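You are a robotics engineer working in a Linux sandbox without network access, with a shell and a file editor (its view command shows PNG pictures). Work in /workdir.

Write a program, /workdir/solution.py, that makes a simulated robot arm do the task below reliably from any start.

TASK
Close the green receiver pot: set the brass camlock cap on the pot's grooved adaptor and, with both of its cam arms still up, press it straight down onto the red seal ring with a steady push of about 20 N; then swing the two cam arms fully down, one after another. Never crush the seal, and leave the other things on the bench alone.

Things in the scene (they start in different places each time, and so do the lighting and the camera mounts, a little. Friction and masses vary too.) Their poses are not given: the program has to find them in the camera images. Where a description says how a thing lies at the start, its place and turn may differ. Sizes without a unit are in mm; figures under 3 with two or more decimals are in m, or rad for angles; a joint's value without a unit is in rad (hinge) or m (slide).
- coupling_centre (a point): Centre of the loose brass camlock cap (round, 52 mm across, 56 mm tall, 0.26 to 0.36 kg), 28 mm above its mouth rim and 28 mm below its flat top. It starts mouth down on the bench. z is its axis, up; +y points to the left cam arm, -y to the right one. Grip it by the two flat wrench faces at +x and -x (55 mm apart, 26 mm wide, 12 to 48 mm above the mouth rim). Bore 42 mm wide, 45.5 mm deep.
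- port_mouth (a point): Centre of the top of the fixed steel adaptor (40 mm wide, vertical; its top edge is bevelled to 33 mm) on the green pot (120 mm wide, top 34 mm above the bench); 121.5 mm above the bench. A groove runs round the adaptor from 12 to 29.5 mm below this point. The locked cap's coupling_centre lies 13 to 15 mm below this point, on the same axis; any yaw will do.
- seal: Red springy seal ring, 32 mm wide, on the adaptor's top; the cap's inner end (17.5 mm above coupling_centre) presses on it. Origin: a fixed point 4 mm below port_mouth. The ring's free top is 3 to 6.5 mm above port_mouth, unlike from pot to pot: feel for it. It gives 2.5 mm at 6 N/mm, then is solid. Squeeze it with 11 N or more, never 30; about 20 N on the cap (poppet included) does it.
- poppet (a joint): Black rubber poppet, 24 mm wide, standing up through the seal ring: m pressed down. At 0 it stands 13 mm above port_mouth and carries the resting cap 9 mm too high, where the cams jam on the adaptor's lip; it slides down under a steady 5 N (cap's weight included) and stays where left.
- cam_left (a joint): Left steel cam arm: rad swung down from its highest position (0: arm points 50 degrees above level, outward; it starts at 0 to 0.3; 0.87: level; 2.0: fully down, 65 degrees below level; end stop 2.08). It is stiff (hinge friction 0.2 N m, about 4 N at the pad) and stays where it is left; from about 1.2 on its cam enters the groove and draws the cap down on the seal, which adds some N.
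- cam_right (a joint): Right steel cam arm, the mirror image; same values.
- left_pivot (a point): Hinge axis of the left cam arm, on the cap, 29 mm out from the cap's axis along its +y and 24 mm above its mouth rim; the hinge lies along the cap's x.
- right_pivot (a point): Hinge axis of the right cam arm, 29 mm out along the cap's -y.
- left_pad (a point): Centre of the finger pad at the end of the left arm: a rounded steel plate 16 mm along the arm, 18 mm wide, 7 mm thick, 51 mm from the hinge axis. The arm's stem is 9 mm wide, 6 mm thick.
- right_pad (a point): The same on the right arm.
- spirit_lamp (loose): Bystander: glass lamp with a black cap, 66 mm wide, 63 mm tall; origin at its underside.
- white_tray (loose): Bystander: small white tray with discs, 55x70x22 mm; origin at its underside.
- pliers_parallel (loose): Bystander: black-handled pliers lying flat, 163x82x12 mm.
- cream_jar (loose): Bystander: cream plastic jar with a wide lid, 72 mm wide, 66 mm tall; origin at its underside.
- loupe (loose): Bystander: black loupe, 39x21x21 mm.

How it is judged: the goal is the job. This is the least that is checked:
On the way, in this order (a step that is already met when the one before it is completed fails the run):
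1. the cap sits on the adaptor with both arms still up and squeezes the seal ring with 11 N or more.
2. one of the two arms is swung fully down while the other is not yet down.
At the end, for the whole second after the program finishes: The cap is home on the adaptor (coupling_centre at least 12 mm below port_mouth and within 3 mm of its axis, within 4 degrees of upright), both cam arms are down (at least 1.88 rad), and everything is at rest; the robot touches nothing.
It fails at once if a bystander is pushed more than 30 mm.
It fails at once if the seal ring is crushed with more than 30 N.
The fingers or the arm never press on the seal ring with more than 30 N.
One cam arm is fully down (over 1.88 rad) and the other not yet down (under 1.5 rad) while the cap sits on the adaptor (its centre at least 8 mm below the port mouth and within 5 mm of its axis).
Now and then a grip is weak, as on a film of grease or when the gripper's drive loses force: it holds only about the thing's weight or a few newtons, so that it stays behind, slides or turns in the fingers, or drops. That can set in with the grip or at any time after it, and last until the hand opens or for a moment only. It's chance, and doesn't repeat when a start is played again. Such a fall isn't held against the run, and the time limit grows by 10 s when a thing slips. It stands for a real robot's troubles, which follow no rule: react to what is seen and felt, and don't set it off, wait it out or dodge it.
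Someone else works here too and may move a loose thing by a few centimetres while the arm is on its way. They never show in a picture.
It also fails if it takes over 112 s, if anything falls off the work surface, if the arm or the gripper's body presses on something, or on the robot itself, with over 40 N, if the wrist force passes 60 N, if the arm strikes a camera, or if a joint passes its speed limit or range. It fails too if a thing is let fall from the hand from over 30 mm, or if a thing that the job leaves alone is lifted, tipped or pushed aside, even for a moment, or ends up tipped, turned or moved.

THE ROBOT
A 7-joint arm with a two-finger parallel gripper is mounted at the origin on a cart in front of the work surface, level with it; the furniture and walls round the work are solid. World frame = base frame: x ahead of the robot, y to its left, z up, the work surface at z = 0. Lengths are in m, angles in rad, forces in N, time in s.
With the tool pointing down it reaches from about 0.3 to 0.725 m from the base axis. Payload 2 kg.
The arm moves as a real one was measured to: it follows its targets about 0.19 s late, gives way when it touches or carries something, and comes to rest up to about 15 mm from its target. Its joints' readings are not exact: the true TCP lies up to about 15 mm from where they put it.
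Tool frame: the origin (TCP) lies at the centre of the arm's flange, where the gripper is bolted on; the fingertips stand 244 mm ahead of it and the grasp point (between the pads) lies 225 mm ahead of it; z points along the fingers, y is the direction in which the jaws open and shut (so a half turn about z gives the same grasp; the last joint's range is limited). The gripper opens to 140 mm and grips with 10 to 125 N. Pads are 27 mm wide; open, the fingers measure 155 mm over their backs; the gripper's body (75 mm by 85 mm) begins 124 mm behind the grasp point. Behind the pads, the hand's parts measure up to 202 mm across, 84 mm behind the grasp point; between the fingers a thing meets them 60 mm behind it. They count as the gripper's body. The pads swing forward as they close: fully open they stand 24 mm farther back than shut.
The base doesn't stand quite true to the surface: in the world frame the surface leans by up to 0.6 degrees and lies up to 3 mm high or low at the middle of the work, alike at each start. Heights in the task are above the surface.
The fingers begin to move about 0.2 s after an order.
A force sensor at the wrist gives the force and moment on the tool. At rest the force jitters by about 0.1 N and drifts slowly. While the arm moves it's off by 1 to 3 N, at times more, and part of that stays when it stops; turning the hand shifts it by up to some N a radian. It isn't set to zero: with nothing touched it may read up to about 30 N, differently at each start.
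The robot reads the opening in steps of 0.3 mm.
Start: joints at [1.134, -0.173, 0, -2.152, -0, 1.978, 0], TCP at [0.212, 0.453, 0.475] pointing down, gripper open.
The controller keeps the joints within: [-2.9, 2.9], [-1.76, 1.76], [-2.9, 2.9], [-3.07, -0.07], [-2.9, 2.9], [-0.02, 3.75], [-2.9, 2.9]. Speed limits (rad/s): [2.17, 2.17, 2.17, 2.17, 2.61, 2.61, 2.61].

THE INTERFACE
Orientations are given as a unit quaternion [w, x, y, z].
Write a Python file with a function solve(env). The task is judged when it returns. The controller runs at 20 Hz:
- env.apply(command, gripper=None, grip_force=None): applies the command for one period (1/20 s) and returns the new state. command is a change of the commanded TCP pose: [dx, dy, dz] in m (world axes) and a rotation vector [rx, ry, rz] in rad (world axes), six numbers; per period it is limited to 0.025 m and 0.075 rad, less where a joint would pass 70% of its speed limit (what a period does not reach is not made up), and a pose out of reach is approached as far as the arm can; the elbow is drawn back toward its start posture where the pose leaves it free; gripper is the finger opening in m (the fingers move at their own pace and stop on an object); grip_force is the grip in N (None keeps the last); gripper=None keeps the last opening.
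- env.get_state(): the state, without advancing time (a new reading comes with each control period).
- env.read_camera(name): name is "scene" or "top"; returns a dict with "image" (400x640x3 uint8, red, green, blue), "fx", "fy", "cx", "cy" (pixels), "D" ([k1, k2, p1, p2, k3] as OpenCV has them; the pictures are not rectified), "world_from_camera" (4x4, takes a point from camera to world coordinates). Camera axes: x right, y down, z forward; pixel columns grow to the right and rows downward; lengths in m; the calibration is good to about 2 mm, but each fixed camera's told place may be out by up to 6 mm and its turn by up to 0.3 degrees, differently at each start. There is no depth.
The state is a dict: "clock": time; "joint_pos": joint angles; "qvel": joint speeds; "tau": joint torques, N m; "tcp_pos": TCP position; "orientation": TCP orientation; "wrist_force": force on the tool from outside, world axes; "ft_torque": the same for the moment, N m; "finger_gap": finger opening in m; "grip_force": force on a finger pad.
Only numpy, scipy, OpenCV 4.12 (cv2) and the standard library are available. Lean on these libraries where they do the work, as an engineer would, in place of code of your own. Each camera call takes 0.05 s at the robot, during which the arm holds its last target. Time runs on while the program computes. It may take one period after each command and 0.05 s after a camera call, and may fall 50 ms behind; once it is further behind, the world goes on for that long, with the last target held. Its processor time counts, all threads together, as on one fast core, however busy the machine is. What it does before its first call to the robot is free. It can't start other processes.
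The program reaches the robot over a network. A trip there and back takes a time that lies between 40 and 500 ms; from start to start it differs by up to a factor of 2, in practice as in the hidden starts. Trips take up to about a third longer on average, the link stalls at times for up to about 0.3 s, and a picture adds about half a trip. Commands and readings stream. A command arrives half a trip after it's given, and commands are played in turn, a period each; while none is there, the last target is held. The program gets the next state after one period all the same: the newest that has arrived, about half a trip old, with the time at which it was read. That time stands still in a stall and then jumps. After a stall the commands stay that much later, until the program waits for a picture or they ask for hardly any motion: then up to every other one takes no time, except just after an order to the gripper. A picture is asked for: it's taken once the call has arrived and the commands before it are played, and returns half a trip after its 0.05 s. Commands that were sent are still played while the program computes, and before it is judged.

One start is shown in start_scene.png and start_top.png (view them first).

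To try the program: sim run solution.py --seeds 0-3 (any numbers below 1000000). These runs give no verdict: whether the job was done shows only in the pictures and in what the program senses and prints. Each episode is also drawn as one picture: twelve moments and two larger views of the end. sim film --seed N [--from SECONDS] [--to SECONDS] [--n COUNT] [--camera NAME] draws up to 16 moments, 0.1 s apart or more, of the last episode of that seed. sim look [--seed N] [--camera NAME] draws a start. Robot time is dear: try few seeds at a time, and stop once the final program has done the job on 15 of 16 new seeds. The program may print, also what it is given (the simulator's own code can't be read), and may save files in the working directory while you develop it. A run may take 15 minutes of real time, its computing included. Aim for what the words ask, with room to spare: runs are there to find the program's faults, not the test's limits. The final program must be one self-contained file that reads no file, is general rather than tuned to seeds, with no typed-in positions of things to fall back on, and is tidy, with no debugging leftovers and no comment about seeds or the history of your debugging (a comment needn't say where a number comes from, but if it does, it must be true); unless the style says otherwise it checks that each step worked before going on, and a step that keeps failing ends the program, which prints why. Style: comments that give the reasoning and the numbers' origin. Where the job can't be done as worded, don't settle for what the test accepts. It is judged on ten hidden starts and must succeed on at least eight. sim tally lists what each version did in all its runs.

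```bash
cd /workdir; ls -la; sim --help; nproc; python3 -c "import cv2,scipy,numpy;print(cv2.__version__,scipy.__version__,numpy.__version__)"
```

View /workdir/start_scene.png

View /workdir/start_top.png

```text
total 764
drwxr-xr-x  3 agent agent   4096 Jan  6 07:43 .
drwxr-xr-x 23 root  root    4096 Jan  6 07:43 ..
drwxr-xr-x  2 agent agent   4096 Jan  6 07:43 pics
-rw-r--r--  1 agent agent 412804 Jan  1  1970 start_scene.png
-rw-r--r--  1 agent agent 353585 Jan  1  1970 start_top.png
usage: sim [-h] {run,look,film,tally} ...

positional arguments:
  {run,look,film,tally}

options:
  -h, --help            show this help message and exit
4
4.12.0 1.16.1 2.3.5
```

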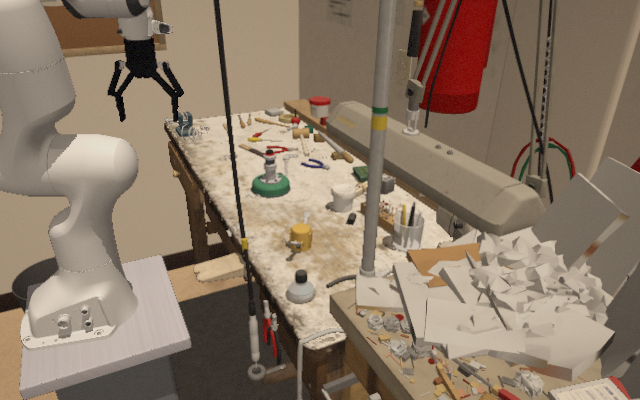

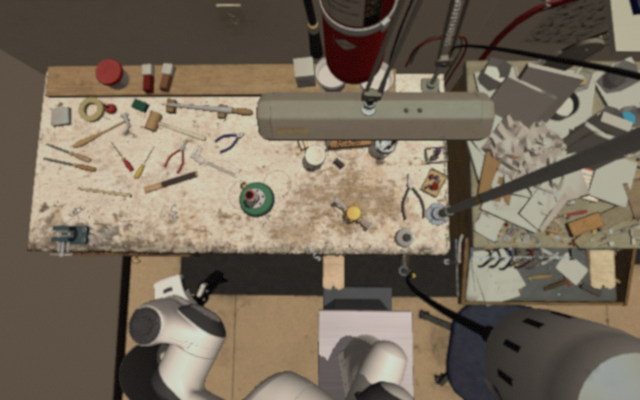

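```bash
cd /workdir; ls pics; for c in run look film tally; do sim $c --help; done
python3 -c "
import cv2
a=cv2.imread('start_scene.png');b=cv2.imread('start_top.png')
A=cv2.resize(a[130:310,200:400],None,fx=5,fy=5,interpolation=cv2.INTER_CUBIC)
B=cv2.resize(b[110:290,220:460],None,fx=5,fy=5,interpolation=cv2.INTER_CUBIC)
cv2.imwrite('/tmp/z.png',cv2.hconcat([A,B]))"
```

View /tmp/z.png

```text
usage: sim run [-h] [--seeds SEEDS] [--film] program

positional arguments:
  program

options:
  -h, --help     show this help message and exit
  --seeds SEEDS
  --film
usage: sim look [-h] [--seed SEED] [--camera CAMERA]

options:
  -h, --help       show this help message and exit
  --seed SEED
  --camera CAMERA
usage: sim film [-h] [--seed SEED] [--from START] [--to STOP] [--n N]
                [--camera CAMERA]

options:
  -h, --help       show this help message and exit
  --seed SEED
  --from START
  --to STOP
  --n N
  --camera CAMERA
usage: sim tally [-h] [program]

positional arguments:
  program

options:
  -h, --help  show this help message and exit
```

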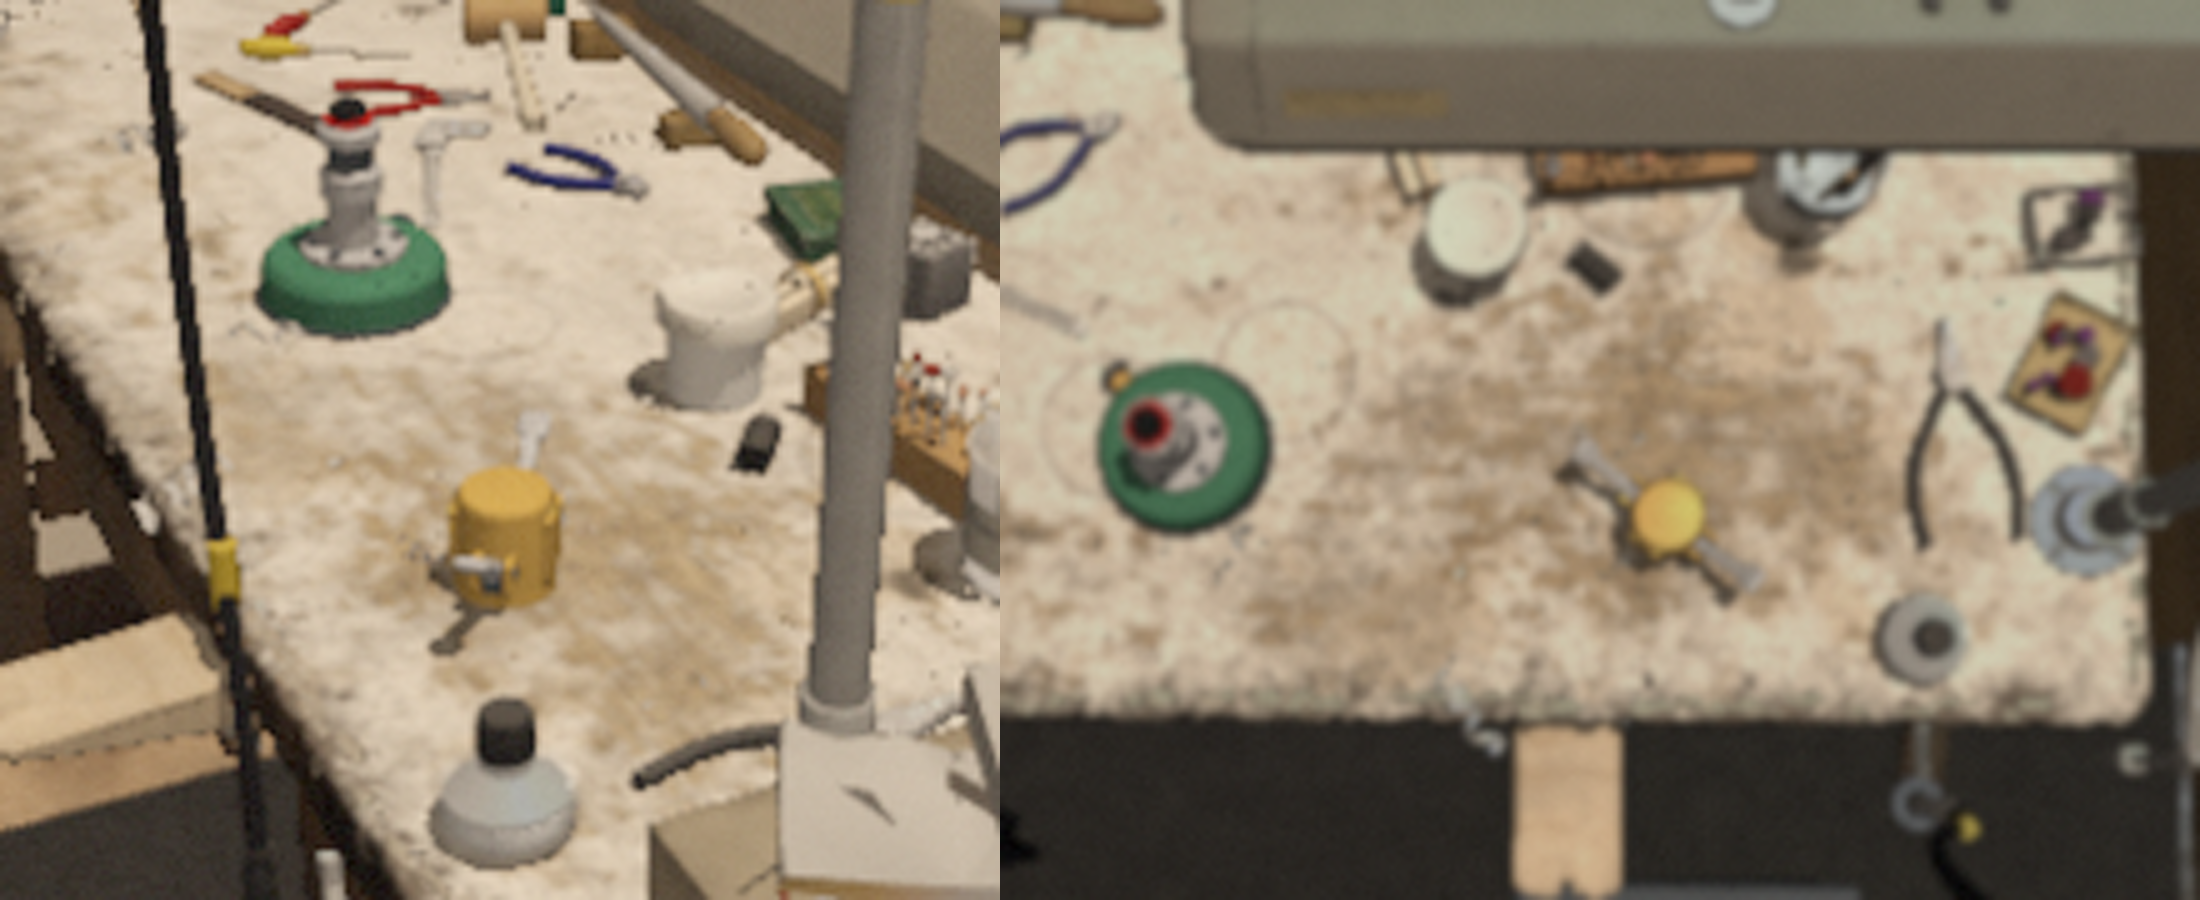

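```bash
cd /workdir; mkdir -p data; cat > probe.py <<'E'
import numpy as np, pickle, time, os
def solve(env):
    s=env.get_state(); print(s)
    out={}
    for n in ("scene","top"):
        out[n]=[env.read_camera(n) for _ in range(2)]
        print(n,{k:v for k,v in out[n][0].items() if k!='image'}, env.get_state()['clock'])
    pickle.dump(out,open('data/start_%d.pkl'%int(time.time()*1000),'wb'))
E
time sim run probe.py --seeds 0-3; ls data pics; time sim look --seed 5; ls pics
```

```text
seed 0: ran (2.73 s)
  peaks (forces smoothed over 0.04 s; joint_speed as a share of its limit): {'wrist_N': 0.04, 'joint_speed': 0.0}
  printed:
    {'clock': 0.0, 'joint_pos': array([ 1.13398168e+00, -1.74128118e-01, -2.11428622e-04, -2.15093881e+00,
           -1.20744642e-07,  1.97857445e+00,  6.21221468e-06]), 'qvel': array([-2.31963779e-03, -1.87100549e-03, -1.85302707e-03, -5.09443136e-04,
            9.32580328e-04,  3.31110484e-03,  8.40032921e-05]), 'tau': array([ -0.04880679, -25.40757005,  -0.21497742,  23.64071367,
             0.65009025,   2.46022765,  -0.03842521]), 'tcp_pos': array([0.21165183, 0.4530593 , 0.4758357 ]), 'orientation': array([-4.88978980e-04,  8.43578252e-01,  5.37005545e-01,  7.34121036e-04]), 'wrist_force': array([  7.28175408,  13.97139114, -23.40053946]), 'ft_torque': array([ 0.33057118, -0.43638551, -0.15945911]), 'grip_force': 0.0, 'finger_gap': 0.139988}
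    scene {'fx': 460.0159609193498, 'fy': 460.0159609193498, 'cx': 317.9229770095609, 'cy': 200.0485561031605, 'D': array([-0.03519082,  0.        ,  0.        ,  0.        ,  0.        ]), 'world_from_camera': array([[ 0.89185378, -0.2295917 ,  0.38972361,  0.04794958],
           [-0.45123476, -0.39184604,  0.80177545, -0.89401569],
           [-0.03136933, -0.8909233 , -0.45306913,  0.65050429],
           [ 0.        ,  0.        ,  0.        ,  1.        ]])} 0.6083
    top {'fx': 405.3442568585318, 'fy': 405.3442568585318, 'cx': 330.4736727947623, 'cy': 196.37113041971992, 'D': array([-0.02178511,  0.        ,  0.        ,  0.        ,  0.        ]), 'world_from_camera': array([[ 0.00262937, -0.98915971,  0.14682017,  0.35686829],
           [-0.99998449, -0.00187987,  0.00524341,  0.10863755],
           [-0.00491057, -0.14683168, -0.9891493 ,  1.39567967],
           [ 0.        ,  0.        ,  0.        ,  1.        ]])} 1.3167
seed 1: ran (3.1 s)
  peaks (forces smoothed over 0.04 s; joint_speed as a share of its limit): {'wrist_N': 0.04, 'joint_speed': 0.0}
  printed:
    {'clock': 0.0, 'joint_pos': array([ 1.13398556e+00, -1.74124565e-01, -2.16835063e-04, -2.15094267e+00,
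            9.74383262e-07,  1.97858470e+00, -1.45042054e-06]), 'qvel': array([-0.00198832, -0.00102958,  0.00246965,  0.00145061,  0.00121699,
            0.00159131,  0.00073311]), 'tau': array([ -0.04553806, -25.38324762,  -0.20328474,  23.66966681,
             0.67175637,   2.46956917,  -0.03880604]), 'tcp_pos': array([0.21165292, 0.45305978, 0.475833  ]), 'orientation': array([-4.90557744e-04,  8.43576699e-01,  5.37007982e-01,  7.34800765e-04]), 'wrist_force': array([  2.07390215, -13.33654651,  -6.03460995]), 'ft_torque': array([-0.14433432,  0.04709082, -0.16914245]), 'grip_force': 0.0, 'finger_gap': 0.139988}
    scene {'fx': 460.0159609193498, 'fy': 460.0159609193498, 'cx': 317.9229770095609, 'cy': 200.0485561031605, 'D': array([-0.03519082,  0.        ,  0.        ,  0.        ,  0.        ]), 'world_from_camera': array([[ 0.89220857, -0.20894113,  0.40038416,  0.06411901],
           [-0.45159782, -0.40327958,  0.79588001, -0.87565002],
           [-0.00482531, -0.89090358, -0.45416686,  0.65331189],
           [ 0.        ,  0.        ,  0.        ,  1.        ]])} 0.7667
    top {'fx': 405.3442568585318, 'fy': 405.3442568585318, 'cx': 330.4736727947623, 'cy': 196.37113041971992, 'D': array([-0.02178511,  0.        ,  0.        ,  0.        ,  0.        ]), 'world_from_camera': array([[-1.91803224e-02, -9.92289816e-01,  1.22446055e-01,
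             3.56647279e-01],
           [-9.99812360e-01,  1.93681598e-02,  3.43859576e-04,
             9.79785897e-02],
           [-2.71276312e-03, -1.22416484e-01, -9.92475111e-01,
             1.39112109e+00],
           [ 0.00000000e+00,  0.00000000e+00,  0.00000000e+00,
             1.00000000e+00]])} 1.6667
seed 2: ran (2.73 s)
  peaks (forces smoothed over 0.04 s; joint_speed as a share of its limit): {'wrist_N': 0.04, 'joint_speed': 0.0}
  printed:
    {'clock': 0.0, 'joint_pos': array([ 1.13399077e+00, -1.74124432e-01, -2.14341709e-04, -2.15093918e+00,
           -3.24340334e-06,  1.97858781e+00,  1.13318641e-06]), 'qvel': array([ 1.35843625e-03, -1.25591296e-04,  1.38117989e-03, -2.16121013e-03,
            9.37291792e-04,  4.35244850e-04,  3.27502117e-05]), 'tau': array([ -0.04924558, -25.40557285,  -0.23963654,  23.64044837,
             0.65675364,   2.46187838,  -0.06473378]), 'tcp_pos': array([0.21165005, 0.45306221, 0.47583486]), 'orientation': array([-4.90484111e-04,  8.43574881e-01,  5.37010832e-01,  7.38685325e-04]), 'wrist_force': array([ -0.54465375,  -5.06790326, -20.08629097]), 'ft_torque': array([ 0.19535545,  0.26870008, -0.07432753]), 'grip_force': 0.0, 'finger_gap': 0.139988}
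    scene {'fx': 460.0159609193498, 'fy': 460.0159609193498, 'cx': 317.9229770095609, 'cy': 200.0485561031605, 'D': array([-0.03519082,  0.        ,  0.        ,  0.        ,  0.        ]), 'world_from_camera': array([[ 0.8959509 , -0.20272967,  0.39518688,  0.04327937],
           [-0.444148  , -0.41321656,  0.79497461, -0.89437577],
           [ 0.00213282, -0.88777968, -0.46026372,  0.65909129],
           [ 0.        ,  0.        ,  0.        ,  1.        ]])} 0.6083
    top {'fx': 405.3442568585318, 'fy': 405.3442568585318, 'cx': 330.4736727947623, 'cy': 196.37113041971992, 'D': array([-0.02178511,  0.        ,  0.        ,  0.        ,  0.        ]), 'world_from_camera': array([[-0.02917463, -0.98931308,  0.1428582 ,  0.34290158],
           [-0.99947603,  0.03087656,  0.00971056,  0.09025224],
           [-0.01401775, -0.14250004, -0.98969553,  1.41992831],
           [ 0.        ,  0.        ,  0.        ,  1.        ]])} 1.325
seed 3: ran (2.84 s)
  peaks (forces smoothed over 0.04 s; joint_speed as a share of its limit): {'wrist_N': 0.04, 'joint_speed': 0.0}
  printed:
    {'clock': 0.0, 'joint_pos': array([ 1.13398701e+00, -1.74125130e-01, -2.18213762e-04, -2.15093962e+00,
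            6.19204729e-06,  1.97858266e+00,  2.35562893e-06]), 'qvel': array([ 0.00017577,  0.00032157, -0.00042373, -0.00163368, -0.0001604 ,
           -0.00150706, -0.00026271]), 'tau': array([-2.45519627e-02, -2.53951863e+01, -2.26938065e-01,  2.36182358e+01,
            6.56121300e-01,  2.47599573e+00, -3.37298408e-02]), 'tcp_pos': array([0.21165272, 0.45306016, 0.47583455]), 'orientation': array([-4.93104967e-04,  8.43578247e-01,  5.37005548e-01,  7.34115004e-04]), 'wrist_force': array([ 6.59980705e+00, -2.07527664e-03,  6.64118088e-01]), 'ft_torque': array([ 0.00213634, -0.09139267, -0.04780056]), 'grip_force': 0.0, 'finger_gap': 0.139988}
    scene {'fx': 460.0159609193498, 'fy': 460.0159609193498, 'cx': 317.9229770095609, 'cy': 200.0485561031605, 'D': array([-0.03519082,  0.        ,  0.        ,  0.        ,  0.        ]), 'world_from_camera': array([[ 0.90566264, -0.17507034,  0.38616779,  0.05282972],
           [-0.42345429, -0.41962327,  0.80287158, -0.88272977],
           [ 0.02148599, -0.8906552 , -0.4541714 ,  0.66344273],
           [ 0.        ,  0.        ,  0.        ,  1.        ]])} 0.6667
    top {'fx': 405.3442568585318, 'fy': 405.3442568585318, 'cx': 330.4736727947623, 'cy': 196.37113041971992, 'D': array([-0.02178511,  0.        ,  0.        ,  0.        ,  0.        ]), 'world_from_camera': array([[-0.0124111 , -0.99146737,  0.1297629 ,  0.35815499],
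           [-0.99985909,  0.0137723 ,  0.00959778,  0.08986166],
           [-0.01130302, -0.1296255 , -0.9914986 ,  1.41485168],
           [ 0.        ,  0.        ,  0.        ,  1.        ]])} 1.4333
4 run
data:
start_1799221532871.pkl
start_1799221532911.pkl
start_1799221533148.pkl
start_1799221533255.pkl

pics:
picture: /workdir/pics/look_1.png
look_1.png

real	0m11.065s
user	0m0.018s
sys	0m0.009s

real	0m3.441s
user	0m0.029s
sys	0m0.000s
```

```bash
cd /workdir; for s in 6 7 8 9 10 11 12 13; do sim look --seed $s --camera top; done; ls pics; python3 -c "
import cv2,glob
for f in sorted(glob.glob('pics/*')): print(f,cv2.imread(f).shape)"
```

View /workdir/pics/look_1.png

```text
picture: /workdir/pics/look_2.png
picture: /workdir/pics/look_3.png
picture: /workdir/pics/look_4.png
picture: /workdir/pics/look_5.png
picture: /workdir/pics/look_6.png
picture: /workdir/pics/look_7.png
picture: /workdir/pics/look_8.png
picture: /workdir/pics/look_9.png
look_1.png
look_2.png
look_3.png
look_4.png
look_5.png
look_6.png
look_7.png
look_8.png
look_9.png
pics/look_1.png (400, 640, 3)
pics/look_2.png (400, 640, 3)
pics/look_3.png (400, 640, 3)
pics/look_4.png (400, 640, 3)
pics/look_5.png (400, 640, 3)
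pics/look_6.png (400, 640, 3)
pics/look_7.png (400, 640, 3)
pics/look_8.png (400, 640, 3)
pics/look_9.png (400, 640, 3)
```

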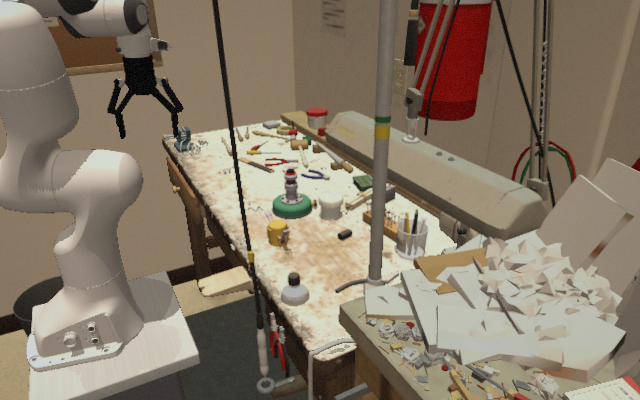

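```bash
cd /workdir; python3 -c "
import cv2,glob,pickle,numpy as np
ims=[cv2.imread('pics/look_%d.png'%i) for i in range(2,10)]
ims+=[pickle.load(open(f,'rb'))['top'][0]['image'][:,:,::-1] for f in sorted(glob.glob('data/start*'))]
t=[cv2.resize(i[110:290,210:470],None,fx=2.5,fy=2.5,interpolation=cv2.INTER_CUBIC) for i in ims]
cv2.imwrite('/tmp/z.png',np.vstack([np.hstack(t[i:i+3]) for i in range(0,12,3)]))"
```

View /tmp/z.png

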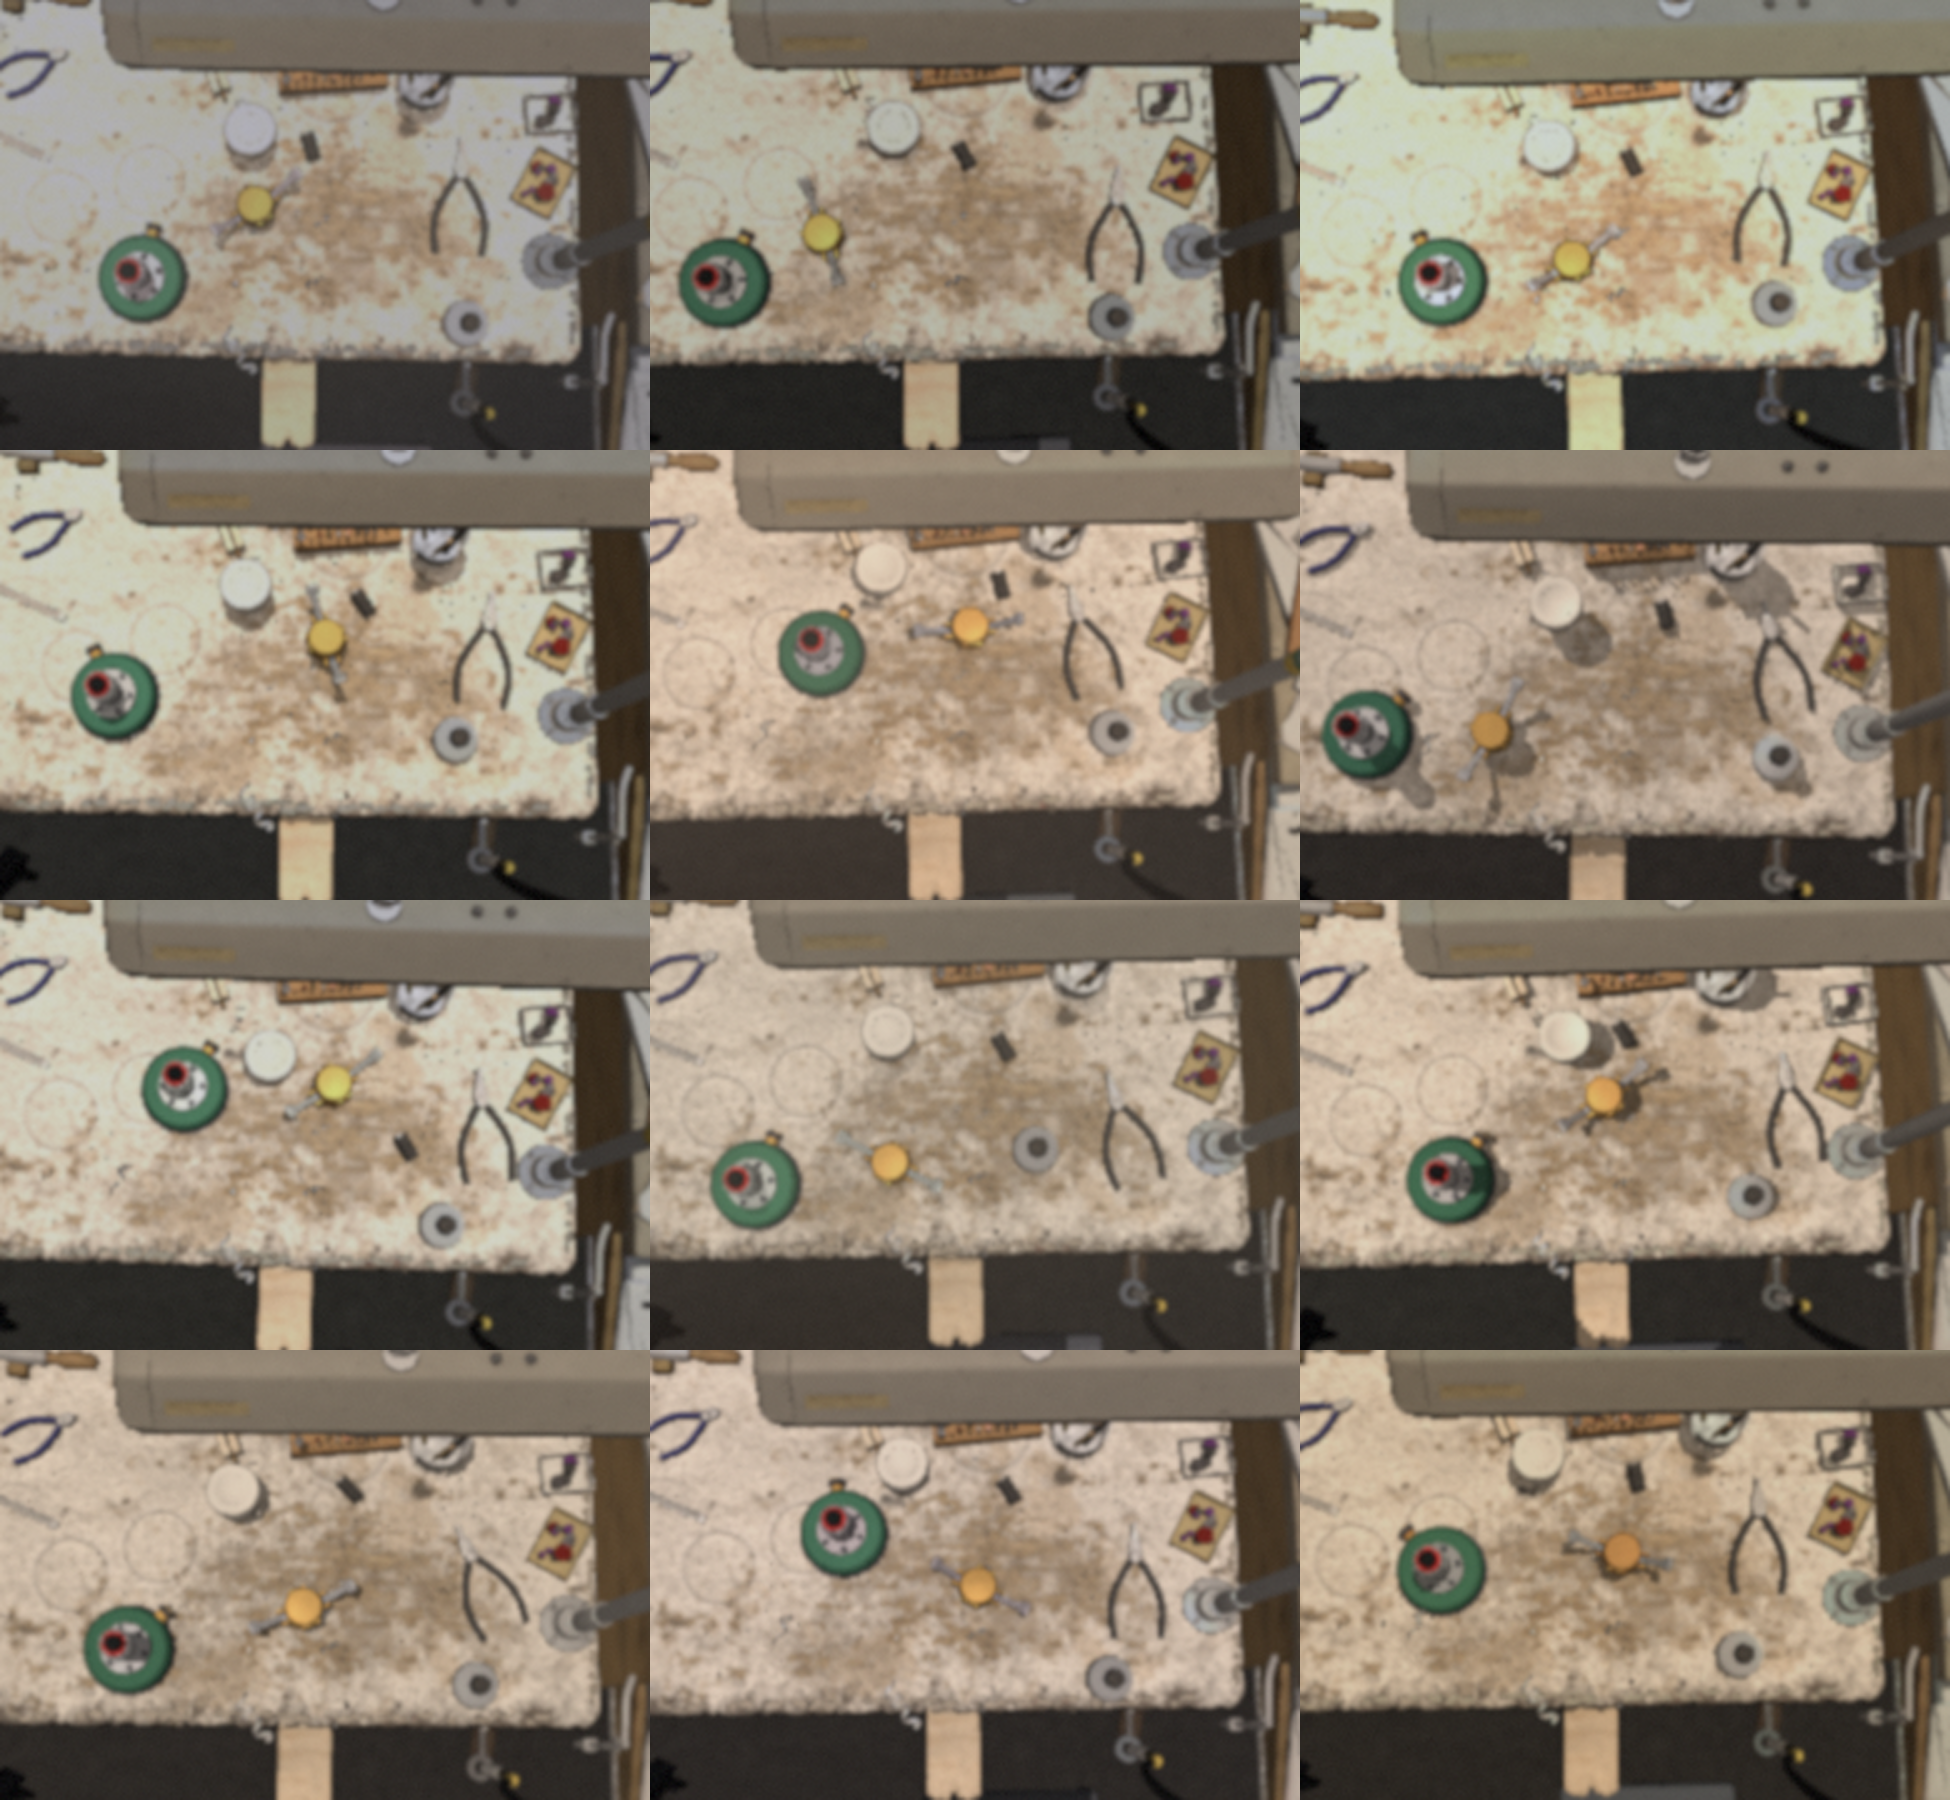

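```bash
cd /workdir; cat > geo.py <<'E'
import numpy as np,cv2,pickle,glob
def K(c): return np.array([[c['fx'],0,c['cx']],[0,c['fy'],c['cy']],[0,0,1]])
def ray(c,uv):
    n=cv2.undistortPoints(np.array([[uv]],float),K(c),c['D'])[0,0]
    T=c['world_from_camera'];d=T[:3,:3]@np.r_[n,1];return T[:3,3],d/np.linalg.norm(d)
def onz(c,uv,z):
    o,d=ray(c,uv);return o+d*(z-o[2])/d[2]
def tri(obs):
    A=0;b=0
    for c,uv in obs:
        o,d=ray(c,uv);P=np.eye(3)-np.outer(d,d);A=A+P;b=b+P@o
    return np.linalg.solve(A,b)
def proj(c,P):
    T=np.linalg.inv(c['world_from_camera']);P=np.atleast_2d(P).astype(float)
    return cv2.projectPoints(P,cv2.Rodrigues(T[:3,:3])[0],T[:3,3],K(c),c['D'])[0][:,0]
E
python3 -c "
from geo import *
for f in sorted(glob.glob('data/start*')):
    d=pickle.load(open(f,'rb'));print(f,d['top'][0]['world_from_camera'][:3,3], np.abs(d['top'][0]['image'][:,:,::-1].astype(int)-cv2.imread('start_top.png')).mean(), np.std(d['top'][0]['image'].astype(int)-d['top'][1]['image']),np.std(d['scene'][0]['image'].astype(int)-d['scene'][1]['image']))
d=pickle.load(open(sorted(glob.glob('data/start*'))[0],'rb'))
cv2.imwrite('/tmp/z.png',cv2.resize(np.vstack([d['scene'][0]['image'],d['top'][0]['image']])[:,:,::-1],None,fx=2.5,fy=2.5,interpolation=cv2.INTER_CUBIC))
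"
```

View /tmp/z.png

```text
data/start_1799221532871.pkl [0.34290158 0.09025224 1.41992831] 26.383897135416667 1.2162425958498442 2.6436647022817037
data/start_1799221532911.pkl [0.35686829 0.10863755 1.39567967] 26.283811197916666 1.1845149548986855 2.363854380569333
data/start_1799221533148.pkl [0.35815499 0.08986166 1.41485168] 22.267864583333335 1.1971591799976042 2.701805623187313
data/start_1799221533255.pkl [0.35664728 0.09797859 1.39112109] 25.685307291666668 1.2241015546461707 2.622669999110644
```

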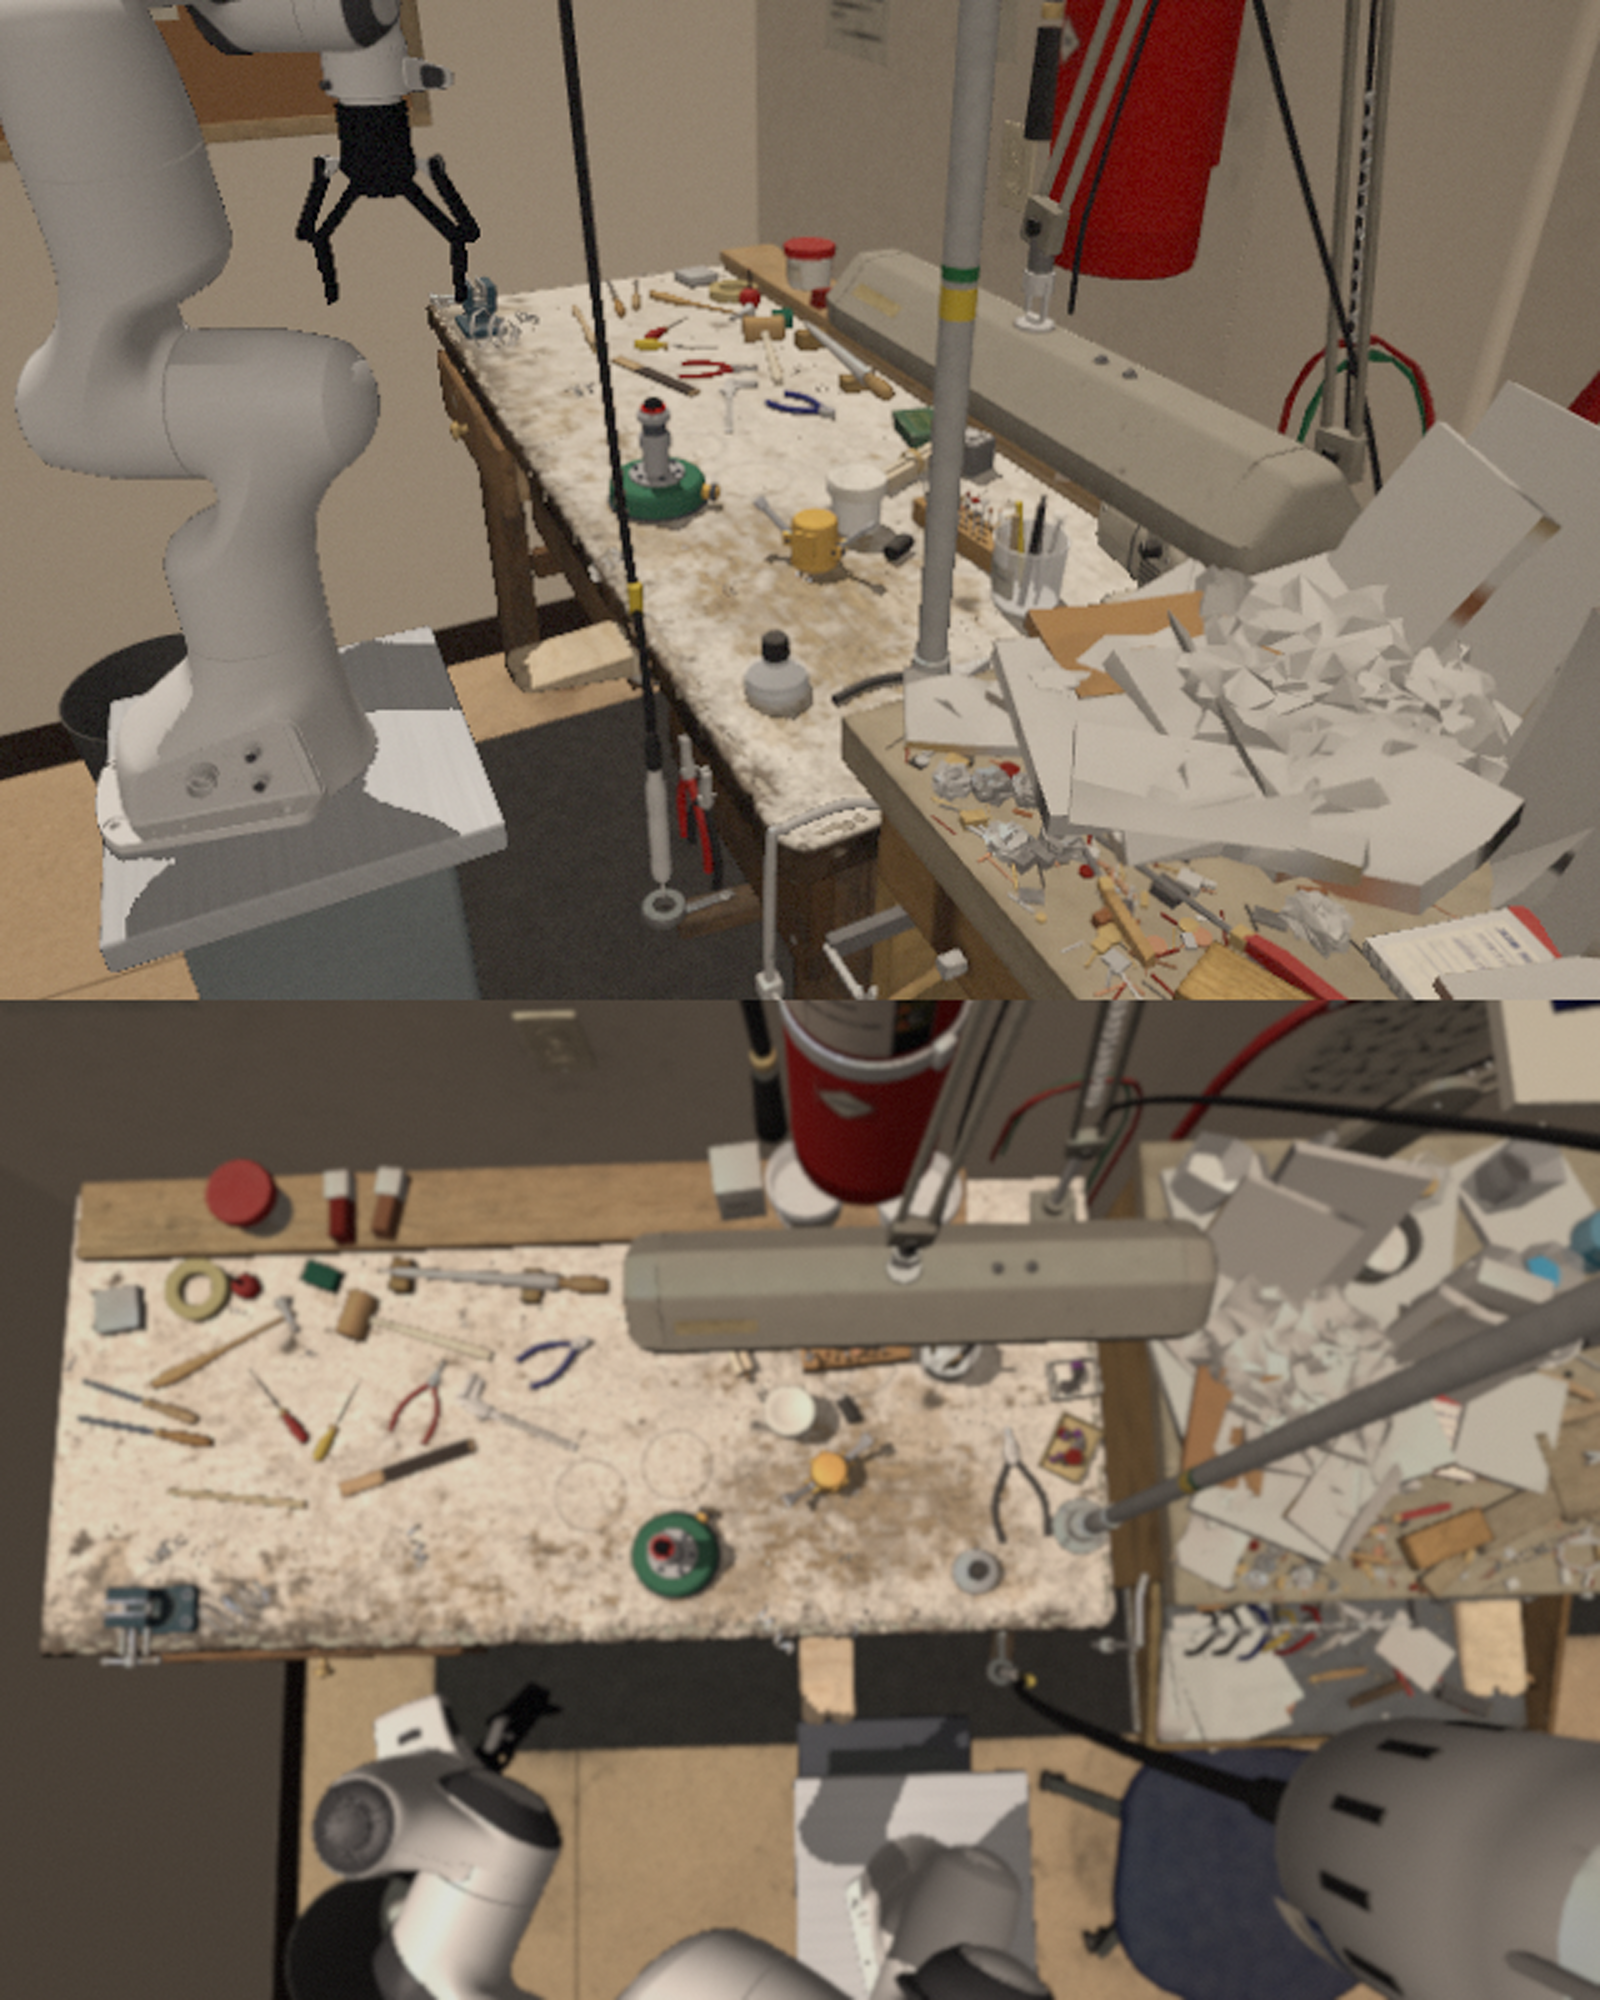

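```bash
cd /workdir; python3 -c "
from geo import *
np.set_printoptions(precision=3,suppress=True)
d=pickle.load(open(sorted(glob.glob('data/start*'))[0],'rb'))
s,t=d['scene'][0],d['top'][0]
S=lambda u,v:(s,((u+.5)/2.5-.5,(v+.5)/2.5-.5));T=lambda u,v:(t,((u+.5)/2.5-.5,(v-1000+.5)/2.5-.5))
print('poppet',tri([S(654,403),T(662,1548)]))
print('cap',tri([S(815,520),T(829,1470)]))
print('jar',tri([S(856,480),T(790,1410)]))
print('hood btn',tri([S(1101,359),T(998,1268)]))
print('hood label',tri([S(875,297),T(715,1326)]))
for z in (.15,.2,.25): print('hood edge',onz(*T(900,1345),z),onz(*T(630,1345),z))
print('pole',tri([S(958,273),T(1187,1480)]))
print('cable',tri([S(636,597),T(1030,1680)]))
print('vise',tri([S(480,285),T(125,1600)]))
print('lamp',tri([S(775,637),T(979,1570)]))
print('cup',tri([S(1030,540),T(950,1345)]))
print('tip',tri([S(461,298),T(540,1690)]))
"
```

```text
poppet [0.46  0.317 0.132]
cap [0.567 0.101 0.053]
jar [0.649 0.153 0.062]
hood btn [ 0.763 -0.105  0.28 ]
hood label [0.711 0.231 0.253]
hood edge [0.715 0.003 0.15 ] [0.727 0.353 0.15 ]
hood edge [0.7   0.006 0.2  ] [0.711 0.342 0.2  ]
hood edge [0.685 0.01  0.25 ] [0.696 0.332 0.25 ]
pole [ 0.486 -0.254  0.436]
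cable [ 0.281 -0.137  0.165]
vise [0.413 1.048 0.085]
lamp [ 0.424 -0.096  0.059]
cup [ 0.731 -0.069  0.073]
tip [0.282 0.438 0.252]
```

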